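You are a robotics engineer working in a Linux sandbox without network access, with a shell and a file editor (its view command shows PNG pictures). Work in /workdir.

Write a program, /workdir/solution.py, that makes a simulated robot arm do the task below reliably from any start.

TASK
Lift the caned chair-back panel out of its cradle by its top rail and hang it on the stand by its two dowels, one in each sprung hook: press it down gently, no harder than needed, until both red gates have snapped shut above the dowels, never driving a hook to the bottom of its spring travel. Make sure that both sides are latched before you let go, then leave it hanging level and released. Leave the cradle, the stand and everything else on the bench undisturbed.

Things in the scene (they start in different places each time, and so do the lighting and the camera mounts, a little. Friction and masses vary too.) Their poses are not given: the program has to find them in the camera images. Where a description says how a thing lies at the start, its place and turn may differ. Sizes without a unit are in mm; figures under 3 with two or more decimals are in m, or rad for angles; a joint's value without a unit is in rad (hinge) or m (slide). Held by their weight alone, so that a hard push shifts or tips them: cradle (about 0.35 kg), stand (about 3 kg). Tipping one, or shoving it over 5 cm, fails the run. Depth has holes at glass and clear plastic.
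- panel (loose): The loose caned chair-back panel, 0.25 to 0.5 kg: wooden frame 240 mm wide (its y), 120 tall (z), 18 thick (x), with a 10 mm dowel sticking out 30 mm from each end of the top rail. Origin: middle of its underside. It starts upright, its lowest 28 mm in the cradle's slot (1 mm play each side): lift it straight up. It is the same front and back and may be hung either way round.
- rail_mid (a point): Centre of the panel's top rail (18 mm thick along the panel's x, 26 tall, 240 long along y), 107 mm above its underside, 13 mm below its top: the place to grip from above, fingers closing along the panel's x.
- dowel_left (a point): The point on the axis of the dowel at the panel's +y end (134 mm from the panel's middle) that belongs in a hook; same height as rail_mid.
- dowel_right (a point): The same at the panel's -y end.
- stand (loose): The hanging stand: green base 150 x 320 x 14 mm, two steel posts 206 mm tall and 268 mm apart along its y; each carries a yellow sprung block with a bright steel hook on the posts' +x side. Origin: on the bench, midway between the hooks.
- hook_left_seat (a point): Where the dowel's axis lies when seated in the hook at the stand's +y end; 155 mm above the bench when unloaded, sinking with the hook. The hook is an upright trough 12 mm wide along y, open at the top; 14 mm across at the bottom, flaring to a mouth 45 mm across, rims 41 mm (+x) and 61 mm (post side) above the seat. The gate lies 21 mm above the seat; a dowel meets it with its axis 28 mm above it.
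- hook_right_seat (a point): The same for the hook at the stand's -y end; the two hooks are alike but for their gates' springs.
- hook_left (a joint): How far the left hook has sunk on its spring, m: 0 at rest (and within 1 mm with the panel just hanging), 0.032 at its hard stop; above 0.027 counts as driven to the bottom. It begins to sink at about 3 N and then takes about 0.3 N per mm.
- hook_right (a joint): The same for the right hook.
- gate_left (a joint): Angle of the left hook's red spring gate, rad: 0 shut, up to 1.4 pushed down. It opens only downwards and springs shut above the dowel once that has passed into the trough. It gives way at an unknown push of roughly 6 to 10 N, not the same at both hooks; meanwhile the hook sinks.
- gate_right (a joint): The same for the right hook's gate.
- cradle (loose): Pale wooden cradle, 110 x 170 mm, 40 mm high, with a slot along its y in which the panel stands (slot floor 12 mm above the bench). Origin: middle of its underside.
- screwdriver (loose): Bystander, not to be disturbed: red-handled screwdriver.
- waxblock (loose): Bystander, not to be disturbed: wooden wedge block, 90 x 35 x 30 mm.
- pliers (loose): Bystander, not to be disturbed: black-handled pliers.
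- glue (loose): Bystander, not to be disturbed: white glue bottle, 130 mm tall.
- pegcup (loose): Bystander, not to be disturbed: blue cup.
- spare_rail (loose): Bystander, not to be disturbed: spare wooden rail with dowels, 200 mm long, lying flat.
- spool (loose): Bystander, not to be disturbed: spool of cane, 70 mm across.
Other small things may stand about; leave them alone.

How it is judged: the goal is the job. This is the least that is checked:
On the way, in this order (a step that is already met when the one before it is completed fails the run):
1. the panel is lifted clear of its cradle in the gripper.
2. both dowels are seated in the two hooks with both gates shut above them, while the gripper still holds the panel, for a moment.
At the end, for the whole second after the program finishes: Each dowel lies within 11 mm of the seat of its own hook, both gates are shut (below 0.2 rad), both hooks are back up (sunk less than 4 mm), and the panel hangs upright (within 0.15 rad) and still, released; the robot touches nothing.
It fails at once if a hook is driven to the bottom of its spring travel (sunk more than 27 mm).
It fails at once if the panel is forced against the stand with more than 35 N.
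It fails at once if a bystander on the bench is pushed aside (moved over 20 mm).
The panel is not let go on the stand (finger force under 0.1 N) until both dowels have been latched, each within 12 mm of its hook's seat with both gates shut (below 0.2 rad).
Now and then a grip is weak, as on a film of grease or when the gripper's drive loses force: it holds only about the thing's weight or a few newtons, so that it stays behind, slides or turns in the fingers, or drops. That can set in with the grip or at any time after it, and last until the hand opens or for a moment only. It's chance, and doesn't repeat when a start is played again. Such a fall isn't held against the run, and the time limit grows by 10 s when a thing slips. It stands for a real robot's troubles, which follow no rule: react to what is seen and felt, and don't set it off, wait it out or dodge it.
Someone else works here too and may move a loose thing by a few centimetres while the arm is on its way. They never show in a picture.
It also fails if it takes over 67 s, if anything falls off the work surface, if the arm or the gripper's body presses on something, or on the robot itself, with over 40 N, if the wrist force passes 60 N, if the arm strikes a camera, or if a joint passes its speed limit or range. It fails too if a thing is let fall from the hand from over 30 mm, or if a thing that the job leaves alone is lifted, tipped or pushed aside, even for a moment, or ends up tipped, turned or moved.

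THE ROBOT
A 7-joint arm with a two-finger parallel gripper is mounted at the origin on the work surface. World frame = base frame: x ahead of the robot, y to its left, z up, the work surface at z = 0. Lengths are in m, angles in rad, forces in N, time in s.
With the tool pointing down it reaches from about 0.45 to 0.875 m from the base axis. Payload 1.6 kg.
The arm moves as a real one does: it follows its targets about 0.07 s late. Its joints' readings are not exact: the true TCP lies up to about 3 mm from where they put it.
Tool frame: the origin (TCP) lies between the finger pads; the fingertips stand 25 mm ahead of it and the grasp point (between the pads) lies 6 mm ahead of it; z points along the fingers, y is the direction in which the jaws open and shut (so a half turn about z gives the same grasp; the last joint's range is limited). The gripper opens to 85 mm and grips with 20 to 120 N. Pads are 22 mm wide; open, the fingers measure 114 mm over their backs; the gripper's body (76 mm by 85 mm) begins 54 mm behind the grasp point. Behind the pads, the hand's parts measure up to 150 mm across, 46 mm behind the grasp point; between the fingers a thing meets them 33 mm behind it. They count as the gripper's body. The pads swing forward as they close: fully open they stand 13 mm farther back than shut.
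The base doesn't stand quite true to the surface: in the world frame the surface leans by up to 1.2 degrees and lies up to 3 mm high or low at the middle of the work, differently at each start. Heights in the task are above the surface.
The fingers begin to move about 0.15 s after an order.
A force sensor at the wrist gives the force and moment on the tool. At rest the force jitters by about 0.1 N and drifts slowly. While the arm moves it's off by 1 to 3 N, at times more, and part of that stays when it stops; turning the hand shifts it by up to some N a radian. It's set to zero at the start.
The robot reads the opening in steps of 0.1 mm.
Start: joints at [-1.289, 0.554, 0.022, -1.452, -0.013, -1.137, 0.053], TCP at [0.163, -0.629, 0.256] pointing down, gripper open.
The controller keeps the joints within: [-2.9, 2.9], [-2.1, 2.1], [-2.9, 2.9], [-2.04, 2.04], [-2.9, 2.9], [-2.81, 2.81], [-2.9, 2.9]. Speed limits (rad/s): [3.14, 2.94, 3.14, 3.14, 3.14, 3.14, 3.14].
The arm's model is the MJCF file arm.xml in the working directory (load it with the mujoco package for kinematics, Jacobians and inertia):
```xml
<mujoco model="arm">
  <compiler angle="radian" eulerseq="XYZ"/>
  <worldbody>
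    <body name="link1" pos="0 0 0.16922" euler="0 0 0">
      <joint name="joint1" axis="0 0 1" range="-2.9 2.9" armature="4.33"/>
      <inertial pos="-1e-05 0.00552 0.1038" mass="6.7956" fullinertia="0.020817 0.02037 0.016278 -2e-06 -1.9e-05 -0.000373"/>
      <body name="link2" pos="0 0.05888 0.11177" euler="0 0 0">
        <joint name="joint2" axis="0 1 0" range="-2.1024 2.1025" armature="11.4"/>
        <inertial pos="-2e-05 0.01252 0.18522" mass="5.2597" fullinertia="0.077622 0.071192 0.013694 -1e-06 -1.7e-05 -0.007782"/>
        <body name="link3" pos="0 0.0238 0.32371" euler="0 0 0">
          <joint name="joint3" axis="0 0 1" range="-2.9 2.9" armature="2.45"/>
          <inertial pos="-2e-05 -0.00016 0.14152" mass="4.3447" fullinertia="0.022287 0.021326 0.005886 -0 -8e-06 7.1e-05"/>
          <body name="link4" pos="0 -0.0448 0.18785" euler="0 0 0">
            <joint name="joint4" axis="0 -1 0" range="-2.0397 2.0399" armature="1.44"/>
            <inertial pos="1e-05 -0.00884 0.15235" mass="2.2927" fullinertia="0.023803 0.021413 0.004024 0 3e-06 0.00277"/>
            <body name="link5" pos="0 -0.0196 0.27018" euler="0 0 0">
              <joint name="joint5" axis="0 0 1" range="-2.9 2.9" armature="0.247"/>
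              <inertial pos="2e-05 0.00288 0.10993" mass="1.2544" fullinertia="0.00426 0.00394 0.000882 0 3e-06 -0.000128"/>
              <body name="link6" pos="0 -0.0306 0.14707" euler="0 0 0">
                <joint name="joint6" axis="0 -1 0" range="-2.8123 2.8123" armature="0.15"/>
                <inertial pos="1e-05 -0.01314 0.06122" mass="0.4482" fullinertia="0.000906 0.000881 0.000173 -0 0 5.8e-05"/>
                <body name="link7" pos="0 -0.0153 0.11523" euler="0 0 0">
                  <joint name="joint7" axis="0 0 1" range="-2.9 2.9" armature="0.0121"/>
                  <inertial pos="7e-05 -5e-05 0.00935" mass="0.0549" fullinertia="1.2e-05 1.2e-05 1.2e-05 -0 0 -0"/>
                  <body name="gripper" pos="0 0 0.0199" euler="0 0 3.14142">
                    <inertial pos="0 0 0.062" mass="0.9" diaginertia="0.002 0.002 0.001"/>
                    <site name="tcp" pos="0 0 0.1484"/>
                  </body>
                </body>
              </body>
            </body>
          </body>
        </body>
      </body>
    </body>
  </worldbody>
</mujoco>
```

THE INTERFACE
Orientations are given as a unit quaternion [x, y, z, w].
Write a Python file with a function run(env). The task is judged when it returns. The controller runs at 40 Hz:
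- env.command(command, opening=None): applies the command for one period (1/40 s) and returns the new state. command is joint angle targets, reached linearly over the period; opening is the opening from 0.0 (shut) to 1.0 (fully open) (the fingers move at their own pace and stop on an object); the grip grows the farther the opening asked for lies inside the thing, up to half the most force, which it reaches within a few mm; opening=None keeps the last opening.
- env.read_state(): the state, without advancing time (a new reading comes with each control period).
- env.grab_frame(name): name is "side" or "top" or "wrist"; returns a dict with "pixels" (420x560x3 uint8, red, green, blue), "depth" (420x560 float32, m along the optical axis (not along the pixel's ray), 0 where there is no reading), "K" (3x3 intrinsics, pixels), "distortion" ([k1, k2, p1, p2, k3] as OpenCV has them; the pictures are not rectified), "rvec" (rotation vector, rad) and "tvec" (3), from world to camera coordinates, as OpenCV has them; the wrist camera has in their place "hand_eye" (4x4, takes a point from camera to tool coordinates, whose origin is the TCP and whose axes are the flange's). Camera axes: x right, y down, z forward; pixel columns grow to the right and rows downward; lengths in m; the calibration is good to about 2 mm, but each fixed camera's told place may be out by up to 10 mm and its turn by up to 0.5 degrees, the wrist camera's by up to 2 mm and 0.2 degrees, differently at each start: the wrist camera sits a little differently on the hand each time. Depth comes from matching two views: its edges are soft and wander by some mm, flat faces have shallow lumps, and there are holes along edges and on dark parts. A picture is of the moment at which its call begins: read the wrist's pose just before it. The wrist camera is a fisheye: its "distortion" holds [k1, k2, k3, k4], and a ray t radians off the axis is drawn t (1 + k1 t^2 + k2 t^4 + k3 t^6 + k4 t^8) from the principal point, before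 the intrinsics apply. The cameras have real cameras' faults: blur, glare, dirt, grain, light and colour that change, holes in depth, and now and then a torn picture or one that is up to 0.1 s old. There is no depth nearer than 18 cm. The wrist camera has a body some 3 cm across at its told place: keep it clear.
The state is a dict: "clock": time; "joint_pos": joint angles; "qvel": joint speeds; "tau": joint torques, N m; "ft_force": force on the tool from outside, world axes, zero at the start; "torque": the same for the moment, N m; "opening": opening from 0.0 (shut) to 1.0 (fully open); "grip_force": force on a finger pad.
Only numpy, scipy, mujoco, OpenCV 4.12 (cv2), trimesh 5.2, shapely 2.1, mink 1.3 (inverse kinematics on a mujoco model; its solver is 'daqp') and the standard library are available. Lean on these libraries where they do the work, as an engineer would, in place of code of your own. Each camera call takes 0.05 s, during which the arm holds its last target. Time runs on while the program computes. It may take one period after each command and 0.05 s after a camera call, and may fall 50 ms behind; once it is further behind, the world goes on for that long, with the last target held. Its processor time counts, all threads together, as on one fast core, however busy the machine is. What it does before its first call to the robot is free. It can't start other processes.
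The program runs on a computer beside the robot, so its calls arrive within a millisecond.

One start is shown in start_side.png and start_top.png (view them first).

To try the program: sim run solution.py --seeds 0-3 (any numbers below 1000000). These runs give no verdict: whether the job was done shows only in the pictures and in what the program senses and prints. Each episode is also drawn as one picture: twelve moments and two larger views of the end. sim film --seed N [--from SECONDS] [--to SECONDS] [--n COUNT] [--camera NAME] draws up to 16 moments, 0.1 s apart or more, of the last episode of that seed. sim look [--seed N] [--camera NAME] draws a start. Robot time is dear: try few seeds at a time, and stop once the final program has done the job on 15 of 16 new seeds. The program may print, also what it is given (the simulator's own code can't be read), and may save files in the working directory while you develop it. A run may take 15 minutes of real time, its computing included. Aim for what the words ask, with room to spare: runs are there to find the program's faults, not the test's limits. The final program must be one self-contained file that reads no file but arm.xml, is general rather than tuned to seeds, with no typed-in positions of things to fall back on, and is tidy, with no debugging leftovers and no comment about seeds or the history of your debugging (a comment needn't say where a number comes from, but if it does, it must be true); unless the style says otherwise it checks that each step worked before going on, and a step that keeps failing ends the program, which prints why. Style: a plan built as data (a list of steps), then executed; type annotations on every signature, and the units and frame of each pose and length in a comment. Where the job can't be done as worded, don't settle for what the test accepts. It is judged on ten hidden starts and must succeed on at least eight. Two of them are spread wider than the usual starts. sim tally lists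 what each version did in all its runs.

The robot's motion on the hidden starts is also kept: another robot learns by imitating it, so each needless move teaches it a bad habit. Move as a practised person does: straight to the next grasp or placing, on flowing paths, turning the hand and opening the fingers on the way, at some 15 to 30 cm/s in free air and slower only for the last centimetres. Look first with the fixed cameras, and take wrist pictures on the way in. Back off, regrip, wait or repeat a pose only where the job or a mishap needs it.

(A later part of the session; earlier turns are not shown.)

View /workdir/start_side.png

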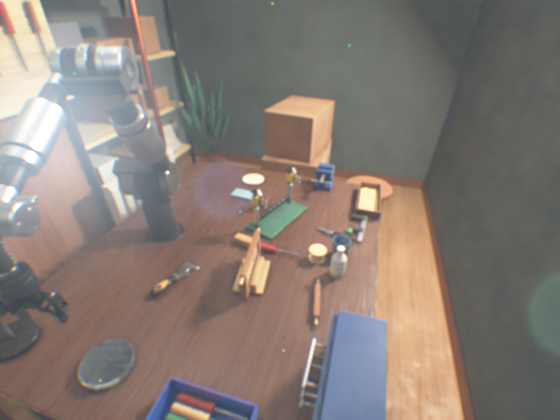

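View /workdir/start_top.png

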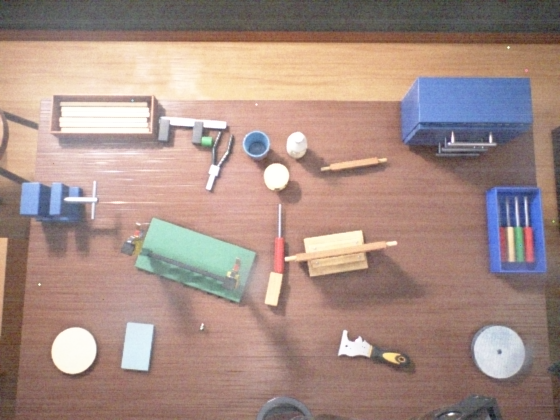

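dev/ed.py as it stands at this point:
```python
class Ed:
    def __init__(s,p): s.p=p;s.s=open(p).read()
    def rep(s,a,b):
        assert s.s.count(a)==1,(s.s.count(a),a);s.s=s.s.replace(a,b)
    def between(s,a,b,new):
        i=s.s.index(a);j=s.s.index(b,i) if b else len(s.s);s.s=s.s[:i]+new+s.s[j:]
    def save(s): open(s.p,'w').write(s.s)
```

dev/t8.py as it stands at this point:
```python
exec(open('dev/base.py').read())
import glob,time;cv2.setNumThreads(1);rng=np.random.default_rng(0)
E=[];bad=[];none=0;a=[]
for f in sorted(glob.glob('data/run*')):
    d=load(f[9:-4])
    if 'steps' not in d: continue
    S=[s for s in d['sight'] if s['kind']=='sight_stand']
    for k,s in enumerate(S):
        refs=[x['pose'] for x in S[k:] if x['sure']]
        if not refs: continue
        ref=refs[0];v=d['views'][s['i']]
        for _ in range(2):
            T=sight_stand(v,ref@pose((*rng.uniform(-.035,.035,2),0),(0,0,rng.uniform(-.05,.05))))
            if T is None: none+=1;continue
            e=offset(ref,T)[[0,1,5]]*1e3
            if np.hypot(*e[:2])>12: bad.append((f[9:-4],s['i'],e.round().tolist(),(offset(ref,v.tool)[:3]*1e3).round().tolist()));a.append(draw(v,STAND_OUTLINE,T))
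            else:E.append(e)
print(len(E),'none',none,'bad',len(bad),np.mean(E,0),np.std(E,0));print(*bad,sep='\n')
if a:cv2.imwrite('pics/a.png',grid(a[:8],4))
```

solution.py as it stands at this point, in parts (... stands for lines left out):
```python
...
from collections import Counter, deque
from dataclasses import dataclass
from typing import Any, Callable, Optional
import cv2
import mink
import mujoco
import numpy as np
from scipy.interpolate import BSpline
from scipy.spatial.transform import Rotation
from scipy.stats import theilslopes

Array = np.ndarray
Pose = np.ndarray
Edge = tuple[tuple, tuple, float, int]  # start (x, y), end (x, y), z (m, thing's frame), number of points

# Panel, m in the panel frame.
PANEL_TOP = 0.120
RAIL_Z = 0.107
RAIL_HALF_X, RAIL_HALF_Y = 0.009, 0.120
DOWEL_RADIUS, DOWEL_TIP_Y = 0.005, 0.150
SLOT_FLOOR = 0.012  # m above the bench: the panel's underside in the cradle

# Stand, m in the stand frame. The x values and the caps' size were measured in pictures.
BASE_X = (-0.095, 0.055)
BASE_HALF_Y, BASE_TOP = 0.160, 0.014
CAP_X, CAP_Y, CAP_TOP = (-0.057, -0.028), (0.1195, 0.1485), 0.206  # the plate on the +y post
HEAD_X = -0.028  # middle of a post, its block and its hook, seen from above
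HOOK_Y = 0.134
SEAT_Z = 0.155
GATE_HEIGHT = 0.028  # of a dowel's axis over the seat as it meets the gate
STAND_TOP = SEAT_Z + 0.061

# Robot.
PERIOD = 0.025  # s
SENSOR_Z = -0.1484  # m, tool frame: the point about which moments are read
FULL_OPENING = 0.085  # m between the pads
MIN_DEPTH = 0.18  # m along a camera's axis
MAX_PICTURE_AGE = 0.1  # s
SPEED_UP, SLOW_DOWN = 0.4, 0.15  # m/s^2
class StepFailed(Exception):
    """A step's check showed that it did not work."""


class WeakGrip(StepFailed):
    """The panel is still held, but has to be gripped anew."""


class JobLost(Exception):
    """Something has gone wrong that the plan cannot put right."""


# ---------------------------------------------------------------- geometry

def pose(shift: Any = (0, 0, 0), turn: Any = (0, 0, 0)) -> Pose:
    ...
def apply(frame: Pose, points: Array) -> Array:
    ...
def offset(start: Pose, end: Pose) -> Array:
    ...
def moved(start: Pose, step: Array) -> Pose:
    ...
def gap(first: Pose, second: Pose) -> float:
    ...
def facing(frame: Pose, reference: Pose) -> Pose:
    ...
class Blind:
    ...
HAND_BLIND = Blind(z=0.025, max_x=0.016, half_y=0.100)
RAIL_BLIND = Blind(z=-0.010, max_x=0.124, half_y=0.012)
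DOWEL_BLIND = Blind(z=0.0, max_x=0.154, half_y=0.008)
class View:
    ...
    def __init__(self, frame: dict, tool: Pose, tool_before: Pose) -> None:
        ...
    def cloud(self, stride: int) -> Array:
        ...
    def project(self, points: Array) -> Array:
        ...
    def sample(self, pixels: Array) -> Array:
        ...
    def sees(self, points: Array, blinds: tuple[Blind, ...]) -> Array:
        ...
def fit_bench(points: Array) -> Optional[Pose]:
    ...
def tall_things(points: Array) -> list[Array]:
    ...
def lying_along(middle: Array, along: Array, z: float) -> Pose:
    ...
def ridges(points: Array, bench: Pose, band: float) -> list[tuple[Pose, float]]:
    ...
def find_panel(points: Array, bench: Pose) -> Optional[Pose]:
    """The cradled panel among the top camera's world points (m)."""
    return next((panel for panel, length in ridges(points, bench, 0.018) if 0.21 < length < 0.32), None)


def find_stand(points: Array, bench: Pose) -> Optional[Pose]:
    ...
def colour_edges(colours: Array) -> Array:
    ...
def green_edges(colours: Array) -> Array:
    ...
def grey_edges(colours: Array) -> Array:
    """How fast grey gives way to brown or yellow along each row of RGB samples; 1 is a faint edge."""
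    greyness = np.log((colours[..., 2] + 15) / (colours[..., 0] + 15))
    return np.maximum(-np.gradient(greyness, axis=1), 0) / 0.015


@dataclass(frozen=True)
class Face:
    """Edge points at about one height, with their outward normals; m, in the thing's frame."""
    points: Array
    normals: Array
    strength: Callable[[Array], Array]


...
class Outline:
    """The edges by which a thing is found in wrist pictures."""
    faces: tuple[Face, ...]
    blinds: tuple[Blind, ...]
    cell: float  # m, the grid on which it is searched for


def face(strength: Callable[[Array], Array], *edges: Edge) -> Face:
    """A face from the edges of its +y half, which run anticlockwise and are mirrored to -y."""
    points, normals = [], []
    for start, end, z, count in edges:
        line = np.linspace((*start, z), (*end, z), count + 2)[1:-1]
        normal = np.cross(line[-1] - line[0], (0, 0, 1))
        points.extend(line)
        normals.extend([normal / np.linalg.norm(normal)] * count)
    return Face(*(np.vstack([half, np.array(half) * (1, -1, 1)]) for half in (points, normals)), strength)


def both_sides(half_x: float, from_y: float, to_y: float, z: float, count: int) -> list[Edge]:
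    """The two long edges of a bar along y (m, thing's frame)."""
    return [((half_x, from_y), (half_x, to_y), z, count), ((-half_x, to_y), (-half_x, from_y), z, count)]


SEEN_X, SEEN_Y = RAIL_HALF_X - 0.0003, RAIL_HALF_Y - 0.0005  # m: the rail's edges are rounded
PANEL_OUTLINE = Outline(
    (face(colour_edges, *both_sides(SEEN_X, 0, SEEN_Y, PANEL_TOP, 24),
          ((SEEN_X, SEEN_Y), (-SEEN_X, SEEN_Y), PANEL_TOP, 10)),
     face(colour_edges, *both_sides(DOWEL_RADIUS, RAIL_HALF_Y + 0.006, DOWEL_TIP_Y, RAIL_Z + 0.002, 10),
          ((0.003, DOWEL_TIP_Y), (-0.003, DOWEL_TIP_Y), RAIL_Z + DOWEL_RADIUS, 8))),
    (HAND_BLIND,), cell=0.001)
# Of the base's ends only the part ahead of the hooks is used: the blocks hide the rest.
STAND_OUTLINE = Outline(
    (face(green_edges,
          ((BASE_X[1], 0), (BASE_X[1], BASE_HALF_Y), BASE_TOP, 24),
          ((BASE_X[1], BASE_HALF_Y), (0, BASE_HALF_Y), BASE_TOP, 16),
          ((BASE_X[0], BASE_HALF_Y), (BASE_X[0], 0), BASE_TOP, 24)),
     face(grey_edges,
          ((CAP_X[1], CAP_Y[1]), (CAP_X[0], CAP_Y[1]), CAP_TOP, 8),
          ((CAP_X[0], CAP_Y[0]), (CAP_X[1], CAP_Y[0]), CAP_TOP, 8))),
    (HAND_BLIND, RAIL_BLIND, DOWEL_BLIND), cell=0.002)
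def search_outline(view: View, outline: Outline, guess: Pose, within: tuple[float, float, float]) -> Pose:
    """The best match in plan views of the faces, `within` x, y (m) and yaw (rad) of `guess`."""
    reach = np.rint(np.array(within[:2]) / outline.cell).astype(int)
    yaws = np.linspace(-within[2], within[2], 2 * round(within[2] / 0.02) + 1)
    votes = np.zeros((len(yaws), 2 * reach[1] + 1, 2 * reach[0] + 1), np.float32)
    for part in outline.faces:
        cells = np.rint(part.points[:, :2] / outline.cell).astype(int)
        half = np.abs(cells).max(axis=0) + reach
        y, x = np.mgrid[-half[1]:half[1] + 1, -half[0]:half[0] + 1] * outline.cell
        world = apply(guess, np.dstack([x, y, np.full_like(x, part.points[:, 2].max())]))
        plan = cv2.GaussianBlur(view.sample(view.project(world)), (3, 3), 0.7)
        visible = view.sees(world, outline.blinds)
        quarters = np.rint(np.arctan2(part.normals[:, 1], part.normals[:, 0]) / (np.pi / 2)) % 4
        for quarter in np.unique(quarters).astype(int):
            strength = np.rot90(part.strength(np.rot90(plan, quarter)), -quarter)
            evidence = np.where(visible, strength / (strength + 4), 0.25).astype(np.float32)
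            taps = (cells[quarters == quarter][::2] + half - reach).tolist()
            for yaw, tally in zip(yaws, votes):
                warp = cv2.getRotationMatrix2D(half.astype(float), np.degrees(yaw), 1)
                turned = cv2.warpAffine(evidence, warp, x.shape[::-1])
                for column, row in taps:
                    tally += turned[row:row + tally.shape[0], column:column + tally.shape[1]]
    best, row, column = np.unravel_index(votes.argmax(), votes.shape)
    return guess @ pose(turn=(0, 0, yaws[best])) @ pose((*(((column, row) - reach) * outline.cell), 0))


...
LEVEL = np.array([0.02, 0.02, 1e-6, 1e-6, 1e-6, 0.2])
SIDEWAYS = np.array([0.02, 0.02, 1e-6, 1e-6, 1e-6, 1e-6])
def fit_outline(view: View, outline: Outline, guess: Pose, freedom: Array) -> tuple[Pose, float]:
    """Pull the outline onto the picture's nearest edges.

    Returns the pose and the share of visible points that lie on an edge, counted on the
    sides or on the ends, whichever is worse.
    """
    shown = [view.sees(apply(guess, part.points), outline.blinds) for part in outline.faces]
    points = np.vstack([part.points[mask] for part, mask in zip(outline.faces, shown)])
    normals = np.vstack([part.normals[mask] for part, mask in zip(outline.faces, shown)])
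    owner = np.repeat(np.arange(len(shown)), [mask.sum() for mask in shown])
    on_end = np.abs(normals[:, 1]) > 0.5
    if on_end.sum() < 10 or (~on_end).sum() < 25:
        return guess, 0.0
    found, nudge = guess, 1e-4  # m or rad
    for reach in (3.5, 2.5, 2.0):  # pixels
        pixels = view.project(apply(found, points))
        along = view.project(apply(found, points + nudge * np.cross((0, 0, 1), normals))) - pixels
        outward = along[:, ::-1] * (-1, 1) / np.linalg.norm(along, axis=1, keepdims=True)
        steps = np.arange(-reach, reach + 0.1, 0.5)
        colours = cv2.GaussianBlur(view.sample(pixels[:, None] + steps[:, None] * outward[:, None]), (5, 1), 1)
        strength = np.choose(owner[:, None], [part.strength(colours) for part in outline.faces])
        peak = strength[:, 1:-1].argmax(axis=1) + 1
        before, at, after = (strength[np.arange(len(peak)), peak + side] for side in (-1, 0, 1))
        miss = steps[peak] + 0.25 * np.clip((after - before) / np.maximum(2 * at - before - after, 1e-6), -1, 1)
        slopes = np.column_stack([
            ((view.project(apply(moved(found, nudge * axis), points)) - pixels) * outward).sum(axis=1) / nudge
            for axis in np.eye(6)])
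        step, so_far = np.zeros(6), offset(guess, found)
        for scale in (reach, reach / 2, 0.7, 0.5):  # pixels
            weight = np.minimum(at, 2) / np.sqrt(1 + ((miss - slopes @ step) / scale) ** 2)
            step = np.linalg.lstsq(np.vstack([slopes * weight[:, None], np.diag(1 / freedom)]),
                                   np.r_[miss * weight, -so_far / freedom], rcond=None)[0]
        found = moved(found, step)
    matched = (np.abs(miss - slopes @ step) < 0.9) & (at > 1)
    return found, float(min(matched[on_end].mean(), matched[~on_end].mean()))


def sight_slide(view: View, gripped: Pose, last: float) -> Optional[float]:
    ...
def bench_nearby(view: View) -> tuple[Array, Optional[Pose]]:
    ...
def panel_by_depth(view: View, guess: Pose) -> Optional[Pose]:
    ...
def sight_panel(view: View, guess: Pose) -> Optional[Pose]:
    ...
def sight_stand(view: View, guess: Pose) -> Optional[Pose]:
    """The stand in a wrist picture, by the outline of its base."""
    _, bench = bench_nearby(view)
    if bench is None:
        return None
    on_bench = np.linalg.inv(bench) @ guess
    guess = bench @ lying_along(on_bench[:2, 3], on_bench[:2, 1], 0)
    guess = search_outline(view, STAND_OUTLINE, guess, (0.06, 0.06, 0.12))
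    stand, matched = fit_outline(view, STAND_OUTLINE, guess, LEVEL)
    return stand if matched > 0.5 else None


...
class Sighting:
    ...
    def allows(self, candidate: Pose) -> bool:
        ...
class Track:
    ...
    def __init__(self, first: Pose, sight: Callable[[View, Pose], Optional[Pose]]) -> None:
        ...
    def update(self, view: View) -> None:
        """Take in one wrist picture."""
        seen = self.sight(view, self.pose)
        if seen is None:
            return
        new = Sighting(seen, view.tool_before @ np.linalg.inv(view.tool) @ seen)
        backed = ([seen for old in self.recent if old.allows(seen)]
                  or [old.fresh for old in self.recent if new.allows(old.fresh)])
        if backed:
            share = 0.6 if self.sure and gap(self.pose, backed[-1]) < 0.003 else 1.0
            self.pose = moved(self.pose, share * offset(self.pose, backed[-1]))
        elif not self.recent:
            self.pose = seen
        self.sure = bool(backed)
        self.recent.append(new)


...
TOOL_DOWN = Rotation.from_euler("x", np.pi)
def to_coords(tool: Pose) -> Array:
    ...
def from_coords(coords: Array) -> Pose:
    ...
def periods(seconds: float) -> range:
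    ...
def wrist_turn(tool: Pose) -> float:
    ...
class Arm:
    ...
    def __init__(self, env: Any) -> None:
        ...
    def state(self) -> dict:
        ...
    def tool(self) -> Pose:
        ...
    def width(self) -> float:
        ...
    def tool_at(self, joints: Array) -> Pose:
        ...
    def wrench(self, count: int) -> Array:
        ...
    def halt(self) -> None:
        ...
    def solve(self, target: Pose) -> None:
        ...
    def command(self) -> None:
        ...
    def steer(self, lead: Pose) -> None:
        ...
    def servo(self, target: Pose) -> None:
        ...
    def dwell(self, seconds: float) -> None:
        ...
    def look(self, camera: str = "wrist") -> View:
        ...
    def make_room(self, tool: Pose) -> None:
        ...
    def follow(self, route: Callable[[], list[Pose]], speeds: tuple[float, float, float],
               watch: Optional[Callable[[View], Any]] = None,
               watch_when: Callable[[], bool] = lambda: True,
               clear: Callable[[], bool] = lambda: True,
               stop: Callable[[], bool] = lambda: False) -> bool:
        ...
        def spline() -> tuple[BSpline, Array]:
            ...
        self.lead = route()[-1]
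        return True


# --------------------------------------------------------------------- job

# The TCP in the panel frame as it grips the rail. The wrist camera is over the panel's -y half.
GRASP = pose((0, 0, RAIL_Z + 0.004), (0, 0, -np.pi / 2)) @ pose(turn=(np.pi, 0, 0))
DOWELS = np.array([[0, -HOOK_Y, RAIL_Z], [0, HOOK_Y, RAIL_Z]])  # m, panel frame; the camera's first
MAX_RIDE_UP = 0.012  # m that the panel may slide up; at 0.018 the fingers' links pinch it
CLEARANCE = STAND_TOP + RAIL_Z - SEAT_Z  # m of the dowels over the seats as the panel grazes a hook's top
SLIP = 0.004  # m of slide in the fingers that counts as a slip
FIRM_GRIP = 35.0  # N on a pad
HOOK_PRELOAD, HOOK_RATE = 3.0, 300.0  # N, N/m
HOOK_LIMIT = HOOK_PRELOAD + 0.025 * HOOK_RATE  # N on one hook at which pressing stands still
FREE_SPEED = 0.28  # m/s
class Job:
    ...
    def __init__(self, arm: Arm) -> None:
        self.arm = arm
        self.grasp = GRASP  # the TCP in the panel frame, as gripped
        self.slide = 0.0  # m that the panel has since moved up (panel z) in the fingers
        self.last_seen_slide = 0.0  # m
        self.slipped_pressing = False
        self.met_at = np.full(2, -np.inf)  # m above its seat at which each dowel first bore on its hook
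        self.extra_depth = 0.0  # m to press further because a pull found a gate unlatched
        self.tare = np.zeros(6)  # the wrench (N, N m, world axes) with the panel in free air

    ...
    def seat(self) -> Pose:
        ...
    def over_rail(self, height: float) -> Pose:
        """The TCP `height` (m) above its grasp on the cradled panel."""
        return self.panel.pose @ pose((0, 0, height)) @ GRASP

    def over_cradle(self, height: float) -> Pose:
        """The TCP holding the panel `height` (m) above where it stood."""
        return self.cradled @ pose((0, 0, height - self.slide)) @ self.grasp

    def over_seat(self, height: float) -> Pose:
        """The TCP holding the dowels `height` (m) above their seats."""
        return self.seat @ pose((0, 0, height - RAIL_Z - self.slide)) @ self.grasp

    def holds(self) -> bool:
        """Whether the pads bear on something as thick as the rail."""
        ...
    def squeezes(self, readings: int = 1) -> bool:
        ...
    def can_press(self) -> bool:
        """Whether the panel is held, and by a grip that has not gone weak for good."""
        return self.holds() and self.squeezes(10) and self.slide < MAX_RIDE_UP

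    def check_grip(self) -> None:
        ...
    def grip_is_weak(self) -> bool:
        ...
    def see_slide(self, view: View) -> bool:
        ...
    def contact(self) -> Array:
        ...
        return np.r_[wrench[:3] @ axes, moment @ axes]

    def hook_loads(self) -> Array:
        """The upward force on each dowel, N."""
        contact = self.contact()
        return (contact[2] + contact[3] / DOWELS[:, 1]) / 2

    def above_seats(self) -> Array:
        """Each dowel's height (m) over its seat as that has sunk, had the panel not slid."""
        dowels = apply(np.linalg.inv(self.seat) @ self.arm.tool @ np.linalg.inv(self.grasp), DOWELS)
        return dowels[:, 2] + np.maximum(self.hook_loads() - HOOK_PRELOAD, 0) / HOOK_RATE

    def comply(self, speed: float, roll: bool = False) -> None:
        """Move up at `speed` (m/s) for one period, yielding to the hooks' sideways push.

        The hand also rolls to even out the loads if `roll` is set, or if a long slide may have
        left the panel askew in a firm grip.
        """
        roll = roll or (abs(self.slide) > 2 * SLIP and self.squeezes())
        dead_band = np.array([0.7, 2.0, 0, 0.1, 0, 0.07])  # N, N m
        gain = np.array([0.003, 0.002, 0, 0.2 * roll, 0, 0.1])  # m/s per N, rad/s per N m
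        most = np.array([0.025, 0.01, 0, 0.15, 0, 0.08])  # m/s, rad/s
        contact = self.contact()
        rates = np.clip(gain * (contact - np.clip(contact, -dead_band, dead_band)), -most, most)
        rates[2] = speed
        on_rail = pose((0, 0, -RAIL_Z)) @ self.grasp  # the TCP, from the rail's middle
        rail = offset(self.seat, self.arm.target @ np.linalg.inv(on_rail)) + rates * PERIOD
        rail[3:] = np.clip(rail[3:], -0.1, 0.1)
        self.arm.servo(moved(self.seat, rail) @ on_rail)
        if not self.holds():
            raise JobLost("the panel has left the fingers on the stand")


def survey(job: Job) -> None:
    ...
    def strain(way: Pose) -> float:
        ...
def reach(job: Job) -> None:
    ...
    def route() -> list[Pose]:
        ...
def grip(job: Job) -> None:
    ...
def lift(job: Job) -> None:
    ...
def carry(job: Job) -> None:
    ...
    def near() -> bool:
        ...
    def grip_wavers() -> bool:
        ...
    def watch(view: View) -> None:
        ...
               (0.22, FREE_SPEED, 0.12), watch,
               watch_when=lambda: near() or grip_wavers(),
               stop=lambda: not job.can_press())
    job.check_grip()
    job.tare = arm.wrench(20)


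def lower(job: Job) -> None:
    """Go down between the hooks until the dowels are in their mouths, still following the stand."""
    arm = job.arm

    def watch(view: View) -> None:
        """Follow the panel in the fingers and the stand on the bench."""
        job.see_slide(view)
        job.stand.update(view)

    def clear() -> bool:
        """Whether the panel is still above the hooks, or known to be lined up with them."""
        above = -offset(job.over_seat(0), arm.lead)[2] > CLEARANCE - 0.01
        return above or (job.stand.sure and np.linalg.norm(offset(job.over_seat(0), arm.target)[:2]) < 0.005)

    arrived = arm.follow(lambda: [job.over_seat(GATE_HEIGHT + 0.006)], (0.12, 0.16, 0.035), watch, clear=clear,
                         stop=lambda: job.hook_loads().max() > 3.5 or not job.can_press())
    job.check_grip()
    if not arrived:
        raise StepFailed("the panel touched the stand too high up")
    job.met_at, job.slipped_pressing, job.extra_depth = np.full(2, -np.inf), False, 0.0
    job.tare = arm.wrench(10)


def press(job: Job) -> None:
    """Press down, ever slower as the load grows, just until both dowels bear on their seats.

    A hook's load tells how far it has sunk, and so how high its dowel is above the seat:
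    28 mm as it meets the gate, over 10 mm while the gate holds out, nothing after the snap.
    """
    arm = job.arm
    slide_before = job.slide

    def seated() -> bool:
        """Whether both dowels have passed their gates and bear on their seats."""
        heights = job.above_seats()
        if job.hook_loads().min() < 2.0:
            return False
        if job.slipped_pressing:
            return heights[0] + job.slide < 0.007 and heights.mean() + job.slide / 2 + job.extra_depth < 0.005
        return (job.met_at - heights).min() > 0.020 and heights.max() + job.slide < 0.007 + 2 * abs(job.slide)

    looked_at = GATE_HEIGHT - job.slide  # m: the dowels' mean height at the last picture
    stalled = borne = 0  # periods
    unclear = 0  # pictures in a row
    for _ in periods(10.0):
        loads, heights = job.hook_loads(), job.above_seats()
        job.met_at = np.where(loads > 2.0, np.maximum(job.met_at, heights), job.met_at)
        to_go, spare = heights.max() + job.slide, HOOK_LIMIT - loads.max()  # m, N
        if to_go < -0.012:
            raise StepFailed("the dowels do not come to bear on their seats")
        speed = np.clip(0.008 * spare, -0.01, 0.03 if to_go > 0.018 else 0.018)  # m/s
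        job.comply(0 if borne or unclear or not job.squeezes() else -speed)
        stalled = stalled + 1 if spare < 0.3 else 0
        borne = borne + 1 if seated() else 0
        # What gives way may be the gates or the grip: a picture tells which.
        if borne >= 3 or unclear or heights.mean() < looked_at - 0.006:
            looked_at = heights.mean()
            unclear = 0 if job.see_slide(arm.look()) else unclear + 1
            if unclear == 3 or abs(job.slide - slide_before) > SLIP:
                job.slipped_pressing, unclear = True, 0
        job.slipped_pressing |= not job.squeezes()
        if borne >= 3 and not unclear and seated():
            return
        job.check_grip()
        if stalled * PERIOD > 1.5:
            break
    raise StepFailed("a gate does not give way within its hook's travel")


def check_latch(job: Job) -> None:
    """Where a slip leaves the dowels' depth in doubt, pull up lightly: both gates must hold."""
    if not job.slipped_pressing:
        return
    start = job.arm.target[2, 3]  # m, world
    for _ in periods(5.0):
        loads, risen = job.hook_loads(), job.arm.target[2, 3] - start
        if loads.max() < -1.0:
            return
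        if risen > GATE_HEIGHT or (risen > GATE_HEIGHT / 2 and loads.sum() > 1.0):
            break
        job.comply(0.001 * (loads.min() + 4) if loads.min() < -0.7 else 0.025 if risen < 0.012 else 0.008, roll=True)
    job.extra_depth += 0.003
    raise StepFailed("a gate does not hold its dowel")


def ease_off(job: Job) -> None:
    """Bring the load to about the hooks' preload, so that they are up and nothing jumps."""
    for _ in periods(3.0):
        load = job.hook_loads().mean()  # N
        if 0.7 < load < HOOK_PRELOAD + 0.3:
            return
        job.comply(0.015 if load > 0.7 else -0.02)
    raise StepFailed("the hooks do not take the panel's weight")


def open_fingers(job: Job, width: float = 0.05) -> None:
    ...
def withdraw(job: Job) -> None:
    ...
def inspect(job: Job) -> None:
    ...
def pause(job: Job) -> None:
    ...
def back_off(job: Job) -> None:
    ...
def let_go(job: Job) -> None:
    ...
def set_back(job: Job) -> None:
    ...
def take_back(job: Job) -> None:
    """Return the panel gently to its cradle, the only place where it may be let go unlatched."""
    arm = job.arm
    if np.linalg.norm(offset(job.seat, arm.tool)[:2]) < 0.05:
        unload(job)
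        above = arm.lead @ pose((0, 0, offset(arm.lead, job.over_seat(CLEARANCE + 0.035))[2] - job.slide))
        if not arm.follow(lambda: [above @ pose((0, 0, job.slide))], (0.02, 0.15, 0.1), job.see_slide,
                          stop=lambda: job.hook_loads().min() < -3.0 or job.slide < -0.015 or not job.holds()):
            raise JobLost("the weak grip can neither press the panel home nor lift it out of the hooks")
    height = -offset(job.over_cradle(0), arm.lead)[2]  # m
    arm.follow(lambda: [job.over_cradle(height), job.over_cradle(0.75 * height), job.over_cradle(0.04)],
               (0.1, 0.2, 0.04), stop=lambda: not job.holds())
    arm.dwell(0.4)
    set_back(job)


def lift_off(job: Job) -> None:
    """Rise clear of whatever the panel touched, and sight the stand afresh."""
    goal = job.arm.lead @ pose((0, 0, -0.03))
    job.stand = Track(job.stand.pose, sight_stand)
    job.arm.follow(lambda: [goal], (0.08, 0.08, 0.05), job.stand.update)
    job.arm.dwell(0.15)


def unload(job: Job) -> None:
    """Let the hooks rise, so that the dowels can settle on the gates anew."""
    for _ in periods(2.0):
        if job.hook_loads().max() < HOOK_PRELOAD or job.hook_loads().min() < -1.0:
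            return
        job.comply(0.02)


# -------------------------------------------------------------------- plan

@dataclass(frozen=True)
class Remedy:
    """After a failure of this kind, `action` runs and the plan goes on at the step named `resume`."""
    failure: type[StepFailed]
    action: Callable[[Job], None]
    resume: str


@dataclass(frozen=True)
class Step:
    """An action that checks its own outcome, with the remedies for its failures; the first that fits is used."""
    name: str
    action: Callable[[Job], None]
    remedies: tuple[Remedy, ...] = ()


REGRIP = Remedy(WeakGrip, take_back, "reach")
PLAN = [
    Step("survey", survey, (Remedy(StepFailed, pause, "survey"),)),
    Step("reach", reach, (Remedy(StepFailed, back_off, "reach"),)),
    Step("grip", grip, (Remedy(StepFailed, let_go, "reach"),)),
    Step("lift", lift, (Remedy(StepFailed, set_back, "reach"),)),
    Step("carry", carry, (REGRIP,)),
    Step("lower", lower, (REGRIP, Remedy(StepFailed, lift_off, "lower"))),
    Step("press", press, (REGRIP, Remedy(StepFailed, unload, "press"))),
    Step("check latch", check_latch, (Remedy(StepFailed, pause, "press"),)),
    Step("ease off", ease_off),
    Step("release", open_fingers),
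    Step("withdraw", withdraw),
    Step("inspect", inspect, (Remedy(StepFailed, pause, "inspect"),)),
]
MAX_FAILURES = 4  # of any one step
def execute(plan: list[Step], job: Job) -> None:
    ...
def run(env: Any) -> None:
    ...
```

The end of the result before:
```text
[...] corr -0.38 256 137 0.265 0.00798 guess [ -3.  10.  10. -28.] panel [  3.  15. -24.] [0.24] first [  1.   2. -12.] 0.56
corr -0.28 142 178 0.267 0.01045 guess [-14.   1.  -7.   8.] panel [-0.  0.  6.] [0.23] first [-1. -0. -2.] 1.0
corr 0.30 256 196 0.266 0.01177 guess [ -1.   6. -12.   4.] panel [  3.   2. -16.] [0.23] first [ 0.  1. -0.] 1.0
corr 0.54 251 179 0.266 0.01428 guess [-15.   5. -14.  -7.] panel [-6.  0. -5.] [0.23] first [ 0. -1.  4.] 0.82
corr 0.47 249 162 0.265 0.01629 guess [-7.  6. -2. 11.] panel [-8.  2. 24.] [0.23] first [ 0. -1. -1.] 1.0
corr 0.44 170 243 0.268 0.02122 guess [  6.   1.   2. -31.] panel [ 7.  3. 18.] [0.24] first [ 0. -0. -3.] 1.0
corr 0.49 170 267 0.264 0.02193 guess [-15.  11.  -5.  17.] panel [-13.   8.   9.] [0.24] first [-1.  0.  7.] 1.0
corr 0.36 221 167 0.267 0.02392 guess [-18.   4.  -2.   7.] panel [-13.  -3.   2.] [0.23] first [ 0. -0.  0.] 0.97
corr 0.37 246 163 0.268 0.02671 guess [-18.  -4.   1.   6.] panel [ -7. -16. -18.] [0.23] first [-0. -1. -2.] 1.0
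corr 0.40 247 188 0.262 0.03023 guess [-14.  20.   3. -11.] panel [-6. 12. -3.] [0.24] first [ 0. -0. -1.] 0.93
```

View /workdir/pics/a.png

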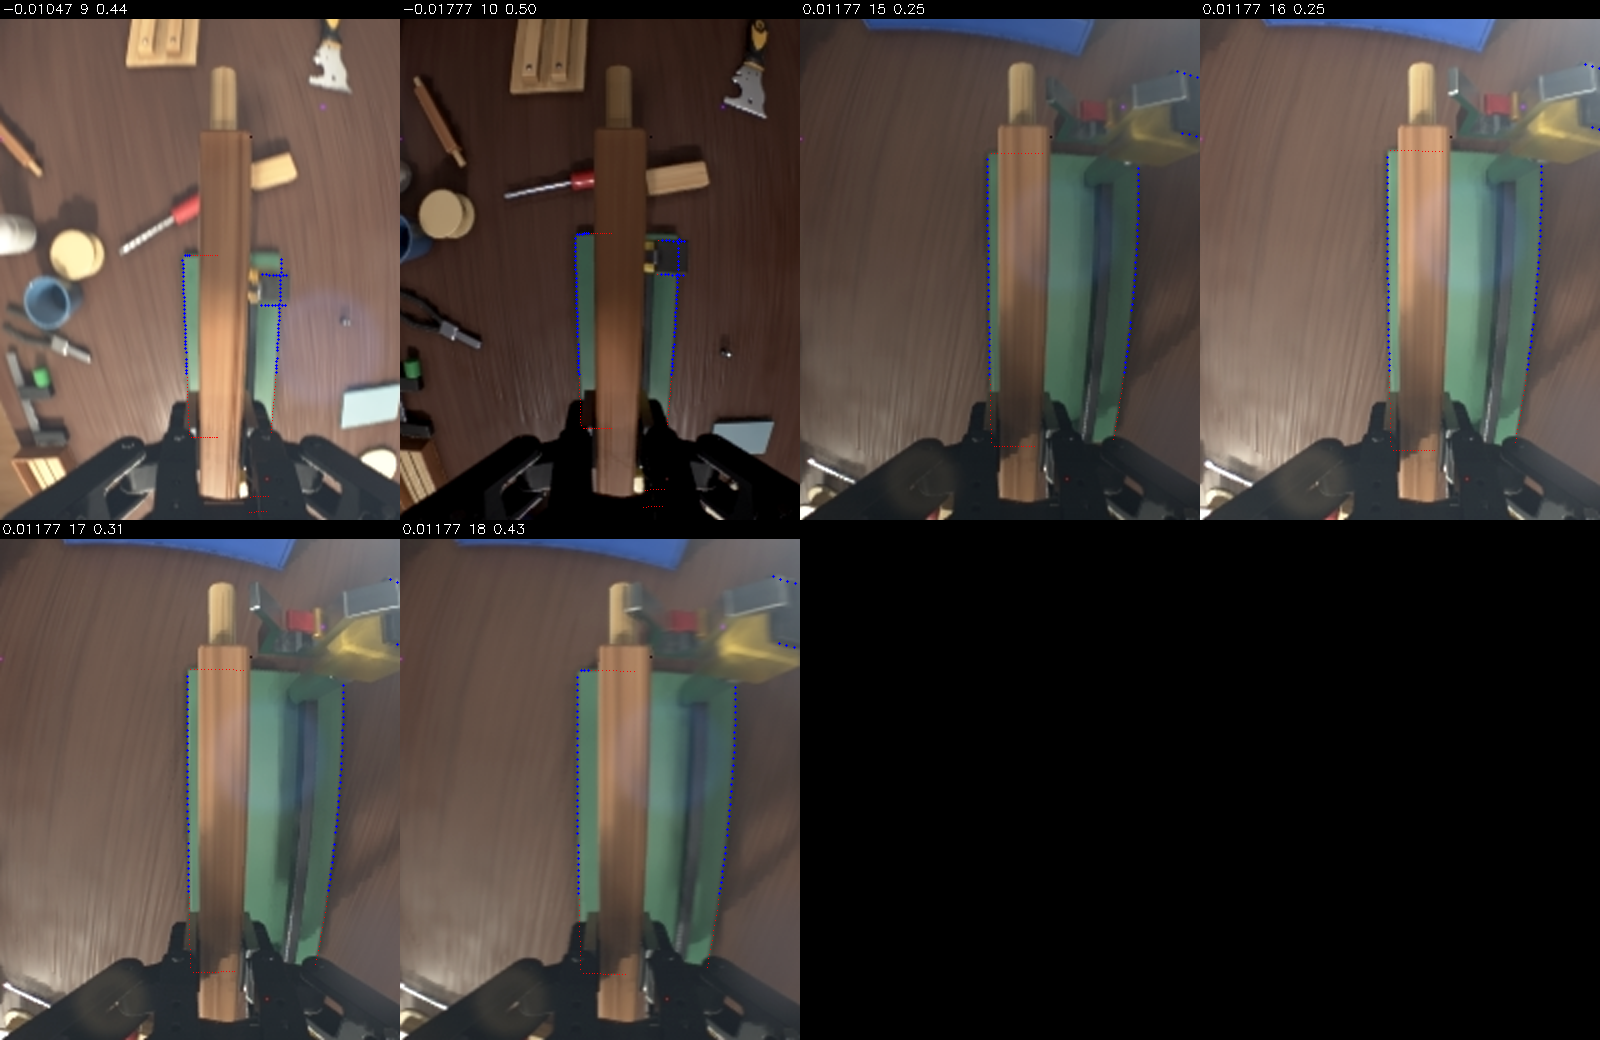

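```bash
cd /workdir; export OMP_NUM_THREADS=1; python - <<'E'
import sys;sys.path.insert(0,'dev')
from ed import Ed
e=Ed('solution.py')
# vision
e.rep("    normals: Array\n    strength: Callable[[Array], Array]\n","    normals: Array\n    search_by: EdgeStrength\n    fit_by: EdgeStrength\n")
e.rep("Edge = tuple","EdgeStrength = Callable[[Array], Array]\nEdge = tuple")
e.rep("def face(strength: Callable[[Array], Array], ","def face(search_by: EdgeStrength, fit_by: EdgeStrength, ")
e.rep("    return Face(*(np.vstack([half, np.array(half) * (1, -1, 1)]) for half in (points, normals)), strength)","    points, normals = (np.vstack([half, np.array(half) * (1, -1, 1)]) for half in (points, normals))\n    return Face(points, normals, search_by, fit_by)")
e.s=e.s.replace("face(colour_edges, *both","face(colour_edges, colour_edges,\n          *both")
e.rep("face(green_edges,","face(green_edges, green_edges,");e.rep("face(grey_edges,","face(grey_edges, colour_edges,")
e.rep("part.strength(np.rot90","part.search_by(np.rot90");e.rep("part.strength(colours)","part.fit_by(colours)")
e.rep("(0, BASE_HALF_Y), BASE_TOP, 16)","(-0.025, BASE_HALF_Y), BASE_TOP, 24)")
e.rep("only the part ahead of the hooks is used: the blocks hide the rest.","only the part ahead of the posts is used: the blocks hide the rest.")
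e.rep("(0.06, 0.06, 0.12)","(0.07, 0.07, 0.10)");e.rep("0.21 < length","0.19 < length");e.rep("HEAD_X = -0.028","HEAD_X = -0.031")
e.rep("        elif not self.recent:\n","        elif not self.recent and gap(self.pose, seen) < 0.035:\n")
# grasp and grip checks
e.rep("RAIL_Z + 0.004), (0, 0, -np.pi","RAIL_Z + 0.006), (0, 0, -np.pi")
e.rep("MAX_RIDE_UP = 0.012  # m that the panel may slide up; at 0.018","MAX_RIDE_UP = 0.016  # m that the panel may slide up; at 0.020")
e.rep('''class JobLost''','''class StandMoved(StepFailed):
    """The stand has been seen in a new place."""


class OffTarget(StepFailed):
    """The panel has felt that the hooks are not where they were taken to be."""


class JobLost''')
e.rep("        self.extra_depth = 0.0  # m to press further because a pull found a gate unlatched\n","        self.seated_below = 0.0  # m: after a slip, the dowels' mean height at which to try a pull\n")
e.between("    def over_seat","    def holds",'''    def over_seat(self, height: float, ahead: float = 0.0) -> Pose:
        """The TCP holding the dowels `height` above their seats and `ahead` along x (m, seat frame)."""
        return self.seat @ pose((ahead, 0, height - RAIL_Z - self.slide)) @ self.grasp

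    def from_seat(self, tool: Pose) -> Array:
        """Where a TCP pose holds the rail's middle (m, seat frame)."""
        return apply(np.linalg.inv(self.seat) @ tool @ np.linalg.inv(self.grasp), np.array([0, 0, RAIL_Z + self.slide]))

''')
e.rep("self.holds() and self.squeezes(10) and self.slide < MAX_RIDE_UP","self.holds() and self.squeezes(10)")
e.rep("    def above_seats",'''    def bumped(self) -> bool:
        """Whether the panel, meant to be in free air, is touching something."""
        return self.hook_loads().max() > 3.5 or np.linalg.norm(self.contact()[:2]) > 5.0

    def above_seats''')
e.rep("def comply(self, speed: float, roll: bool = False)","def comply(self, speed: float)")
e.rep("The hand also rolls to even out the loads if `roll` is set, or if a long slide may have\n        left the panel askew in a firm grip.","A slip may leave the panel askew in the fingers, so after one the hand rolls as well.")
e.rep("roll = roll or (abs(self.slide) > 2 * SLIP and self.squeezes())","roll = self.slipped_pressing or abs(self.slide) > 1.5 * SLIP")
e.rep("0.2 * roll","0.25 * roll")
e.rep("np.clip(rail[3:], -0.1, 0.1)","np.clip(rail[3:], -0.15, 0.15)")
e.between("def lower(","def press(",'''def lower(job: Job) -> None:
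    """Go down between the hooks until the dowels are in their mouths, still watching the stand."""
    arm = job.arm
    aimed_at = job.seat

    def watch(view: View) -> None:
        """Follow the panel in the fingers and the stand on the bench."""
        job.see_slide(view)
        job.stand.update(view)
        if np.linalg.norm(offset(aimed_at, job.seat)[:2]) > 0.008:
            raise StandMoved("the stand is not where it was")

    arrived = arm.follow(lambda: [job.over_seat(GATE_HEIGHT + 0.006)], (0.12, 0.16, 0.035), watch,
                         clear=lambda: job.stand.sure, stop=lambda: job.bumped() or not job.can_press())
    job.check_grip()
    if not arrived:
        raise OffTarget("the panel touched the stand too high up")
    job.tare = arm.wrench(10)
    job.met_at, job.slipped_pressing, job.seated_below = np.full(2, -np.inf), False, 0.005 - min(job.slide, 0)


''')
e.rep("heights.mean() + job.slide / 2 + job.extra_depth < 0.005","heights.mean() < job.seated_below")
e.rep('''        if to_go < -0.012:
            raise StepFailed("the dowels do not come to bear on their seats")
''','''        if job.met_at.min() == -np.inf and to_go < GATE_HEIGHT - 0.010 - 2 * abs(job.slide):
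            raise OffTarget("a dowel has missed its hook")
''')
e.rep('''        if borne >= 3 and not unclear and seated():
            return
        job.check_grip()
''','''        if borne >= 3 and not unclear and seated():
            return
        if not job.can_press() or job.slide > max(MAX_RIDE_UP, slide_before + SLIP) or heights.mean() < -MAX_RIDE_UP:
            job.slipped_pressing = True
            return
''')
e.rep('''nothing after the snap.
''','''nothing after the snap.
    If the grip slips, the verdict is left to check_latch().
''')
e.between("def check_latch","def ease_off",'''def check_latch(job: Job) -> None:
    """Where a slip leaves the dowels' depth in doubt, pull up lightly: both gates must hold."""
    if not job.slipped_pressing:
        return
    unload(job)
    start = job.arm.target[2, 3]  # m, world
    caught = False
    for _ in periods(6.0):
        loads, risen = job.hook_loads(), job.arm.target[2, 3] - start
        caught |= loads.min() < -1.5
        if loads.max() < -1.0:
            return
        if risen > GATE_HEIGHT or (risen > GATE_HEIGHT / 2 and loads.min() > 1.0):
            break
        job.comply(min(0.002 * (loads.min() + 4), 0.02 if risen < 0.009 else 0.008))
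    if not caught and (not job.can_press() or job.slide > MAX_RIDE_UP):
        raise WeakGrip("the grip is too weak to press the panel home")
    job.seated_below = job.pressed_to - 0.005
    raise StepFailed("a gate does not hold its dowel")


''')
e.rep("    unload(job)\n    start = job","    pressed_to = job.above_seats().mean()  # m\n    unload(job)\n    start = job")
e.rep("job.seated_below = job.pressed_to - 0.005","job.seated_below = min(job.seated_below, pressed_to - 0.005)")
e.between("    if np.linalg.norm(offset(job.seat, arm.tool)[:2]) < 0.05:","    height = -offset",'''    if np.linalg.norm(job.from_seat(arm.tool)[:2]) < 0.05:
        above = arm.lead @ pose((0, 0, job.from_seat(arm.lead)[2] - CLEARANCE - 0.04))
        if not arm.follow(lambda: [above], (0.02, 0.15, 0.1), job.see_slide,
                          stop=lambda: job.hook_loads().min() < -3.0 or job.slide < -0.02 or not job.holds()):
            raise JobLost("the weak grip can neither press the panel home nor lift it out of the hooks")
''')
e.between("def lift_off(","# -------------------------------------------------------------------- plan",'''def line_up(job: Job) -> None:
    """Shift over the hooks' new place: first along the rail and above their rims, then across."""
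    ahead, _, height = job.from_seat(job.arm.lead)
    height = max(height, STAND_TOP - SEAT_Z + 0.012)
    for goal in (job.over_seat(height, ahead), job.over_seat(height)):
        job.arm.follow(lambda: [goal], (0.1, 0.1, 0.06))
        job.arm.dwell(0.1)
        

def lift_off(job: Job) -> None:
    """Rise clear of whatever the panel touched, sighting the stand afresh, and line up with it."""
    goal = job.arm.lead @ pose((0, 0, -0.025))
    job.stand = Track(job.stand.pose, sight_stand)
    job.arm.follow(lambda: [goal], (0.06, 0.06, 0.05), job.stand.update,
                   clear=lambda: job.stand.sure or gap(job.arm.lead, goal) > 0.002)
    line_up(job)


'''.replace("        \n","\n"))
e.rep("def check_latch(",'''def unload(job: Job) -> None:
    """Rise until the hooks are back up."""
    for _ in periods(3.0):
        if job.hook_loads().max() < HOOK_PRELOAD - 0.7 or job.hook_loads().min() < -1.0:
            return
        job.comply(0.02)


def check_latch(''') if False else None
i=e.s.index("def check_latch(job")
e.s=e.s[:i]+'''def unload(job: Job) -> None:
    """Rise until the hooks are back up."""
    for _ in periods(3.0):
        if job.hook_loads().max() < HOOK_PRELOAD - 0.7 or job.hook_loads().min() < -1.0:
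            return
        job.comply(0.02)


'''+e.s[i:]
e.rep('''(REGRIP, Remedy(StepFailed, lift_off, "lower"))''','''(REGRIP, Remedy(StandMoved, line_up, "lower"), Remedy(StepFailed, lift_off, "lower"))''')
e.rep('''(REGRIP, Remedy(StepFailed, unload, "press"))''','''(Remedy(OffTarget, lift_off, "lower"), Remedy(StepFailed, unload, "press"))''')
e.rep('''(Remedy(StepFailed, pause, "press"),)''','''(REGRIP, Remedy(StepFailed, pause, "press"))''')
e.save()
E
python dev/t8.py; cat solution.py dev/wrap.py > dev/try.py; for s in 2 11 18 13 16 20; do echo -n "$s,"; done; sim run dev/try.py --seeds 2,11,13,16,18,20 | grep -v -e drawn -e printed
```

```text
302 none 0 bad 0 [0.019 0.078 0.401] [0.475 1.596 2.484]

2,11,18,13,16,20,seed 2: ran (14.96 s, 0.06 s of it while the program computed)
  peaks (forces smoothed over 0.04 s; joint_speed as a share of its limit): {'wrist_N': 9.64, 'joint_speed': 0.29}; upsets: ['stand was moved 19 mm at 8.2 s']
    'lower' failed at 8.4 s: the panel touched the stand too high up
    Done: the panel hangs latched on the stand.
    tag -0.01047 grip 2.9 lift 3.6 carry 4.4 lower 7.0 lower 9.5 press 10.0 check 11.9 ease  11.9 relea 12.1 withd 12.3 inspe 13.5
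    peak [7.9 5.7] end h [-0.3 -1.1] xyz/yaw [ 1.5  0.3 -1.6  2.7] inhand [-1.4  0.1] blind 1 slip False 0
seed 11: ran (15.31 s, 0.06 s of it while the program computed)
  peaks (forces smoothed over 0.04 s; joint_speed as a share of its limit): {'wrist_N': 9.46, 'joint_speed': 0.23}
    Done: the panel hangs latched on the stand.
    tag 0.02392 grip 4.9 lift 5.6 carry 6.4 lower 9.2 press 10.4 check 12.2 ease  12.2 relea 12.4 withd 12.7 inspe 13.9
    peak [7.1 5.8] end h [-0.4 -1. ] xyz/yaw [ 0.2 -0.1 -1.4  5.3] inhand [ 0.5 -0.3] blind 0 slip False 0
seed 13: ran (14.2 s)
  peaks (forces smoothed over 0.04 s; joint_speed as a share of its limit): {'wrist_N': 8.45, 'joint_speed': 0.19}; upsets: ['stand was moved 32 mm at 7.8 s']
    'lower' failed at 8.1 s: the stand is not where it was
    Done: the panel hangs latched on the stand.
    tag 0.02122 grip 3.3 lift 4.0 carry 4.8 lower 7.2 lower 8.8 press 9.3 check 11.1 ease  11.1 relea 11.3 withd 11.6 inspe 12.8
    peak [7.6 6. ] end h [-1. -1.] xyz/yaw [ 0.4 -0.  -2.   2.8] inhand [ 0.1 -0.3] blind 0 slip False 0
seed 16: ran (14.35 s)
  peaks (forces smoothed over 0.04 s; joint_speed as a share of its limit): {'wrist_N': 10.33, 'joint_speed': 0.3}; upsets: ['stand was moved 20 mm at 8.1 s']
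    'lower' failed at 8.3 s: the stand is not where it was
    Done: the panel hangs latched on the stand.
    tag 0.02671 grip 4.0 lift 4.8 carry 5.6 lower 7.5 lower 8.8 press 9.4 check 11.2 ease  11.2 relea 11.5 withd 11.7 inspe 12.9
    peak [7.1 6. ] end h [-0.5 -1.9] xyz/yaw [ 0.7 -0.  -2.1  0.8] inhand [-0.8  0.8] blind 0 slip False 0
seed 18: ran (16.02 s)
  peaks (forces smoothed over 0.04 s; joint_speed as a share of its limit): {'wrist_N': 9.75, 'joint_speed': 0.22}; upsets: ['stand was moved 35 mm at 9.2 s']
    'lower' failed at 9.6 s: the stand is not where it was
    Done: the panel hangs latched on the stand.
    tag 0.01177 grip 4.4 lift 5.1 carry 5.9 lower 8.2 lower 10.7 press 11.2 check 13.0 ease  13.0 relea 13.2 withd 13.4 inspe 14.6
    peak [7.1 5.6] end h [-0.6 -0.9] xyz/yaw [ 0.3  0.4 -1.7  2.2] inhand [-1.3  0.3] blind 0 slip False 0
seed 20: ran (15.35 s)
  peaks (forces smoothed over 0.04 s; joint_speed as a share of its limit): {'wrist_N': 9.67, 'joint_speed': 0.25}; upsets: ['stand was moved 26 mm at 8.9 s']
    'lower' failed at 9.2 s: the stand is not where it was
    Done: the panel hangs latched on the stand.
    tag -0.01919 grip 4.6 lift 5.3 carry 6.2 lower 8.4 lower 9.9 press 10.4 check 12.3 ease  12.3 relea 12.5 withd 12.7 inspe 13.9
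    peak [7.2 5.9] end h [-0.2 -2.3] xyz/yaw [ 0.6 -0.2 -2.2 -0.3] inhand [-2.5  0. ] blind 0 slip False 0
6 run
```

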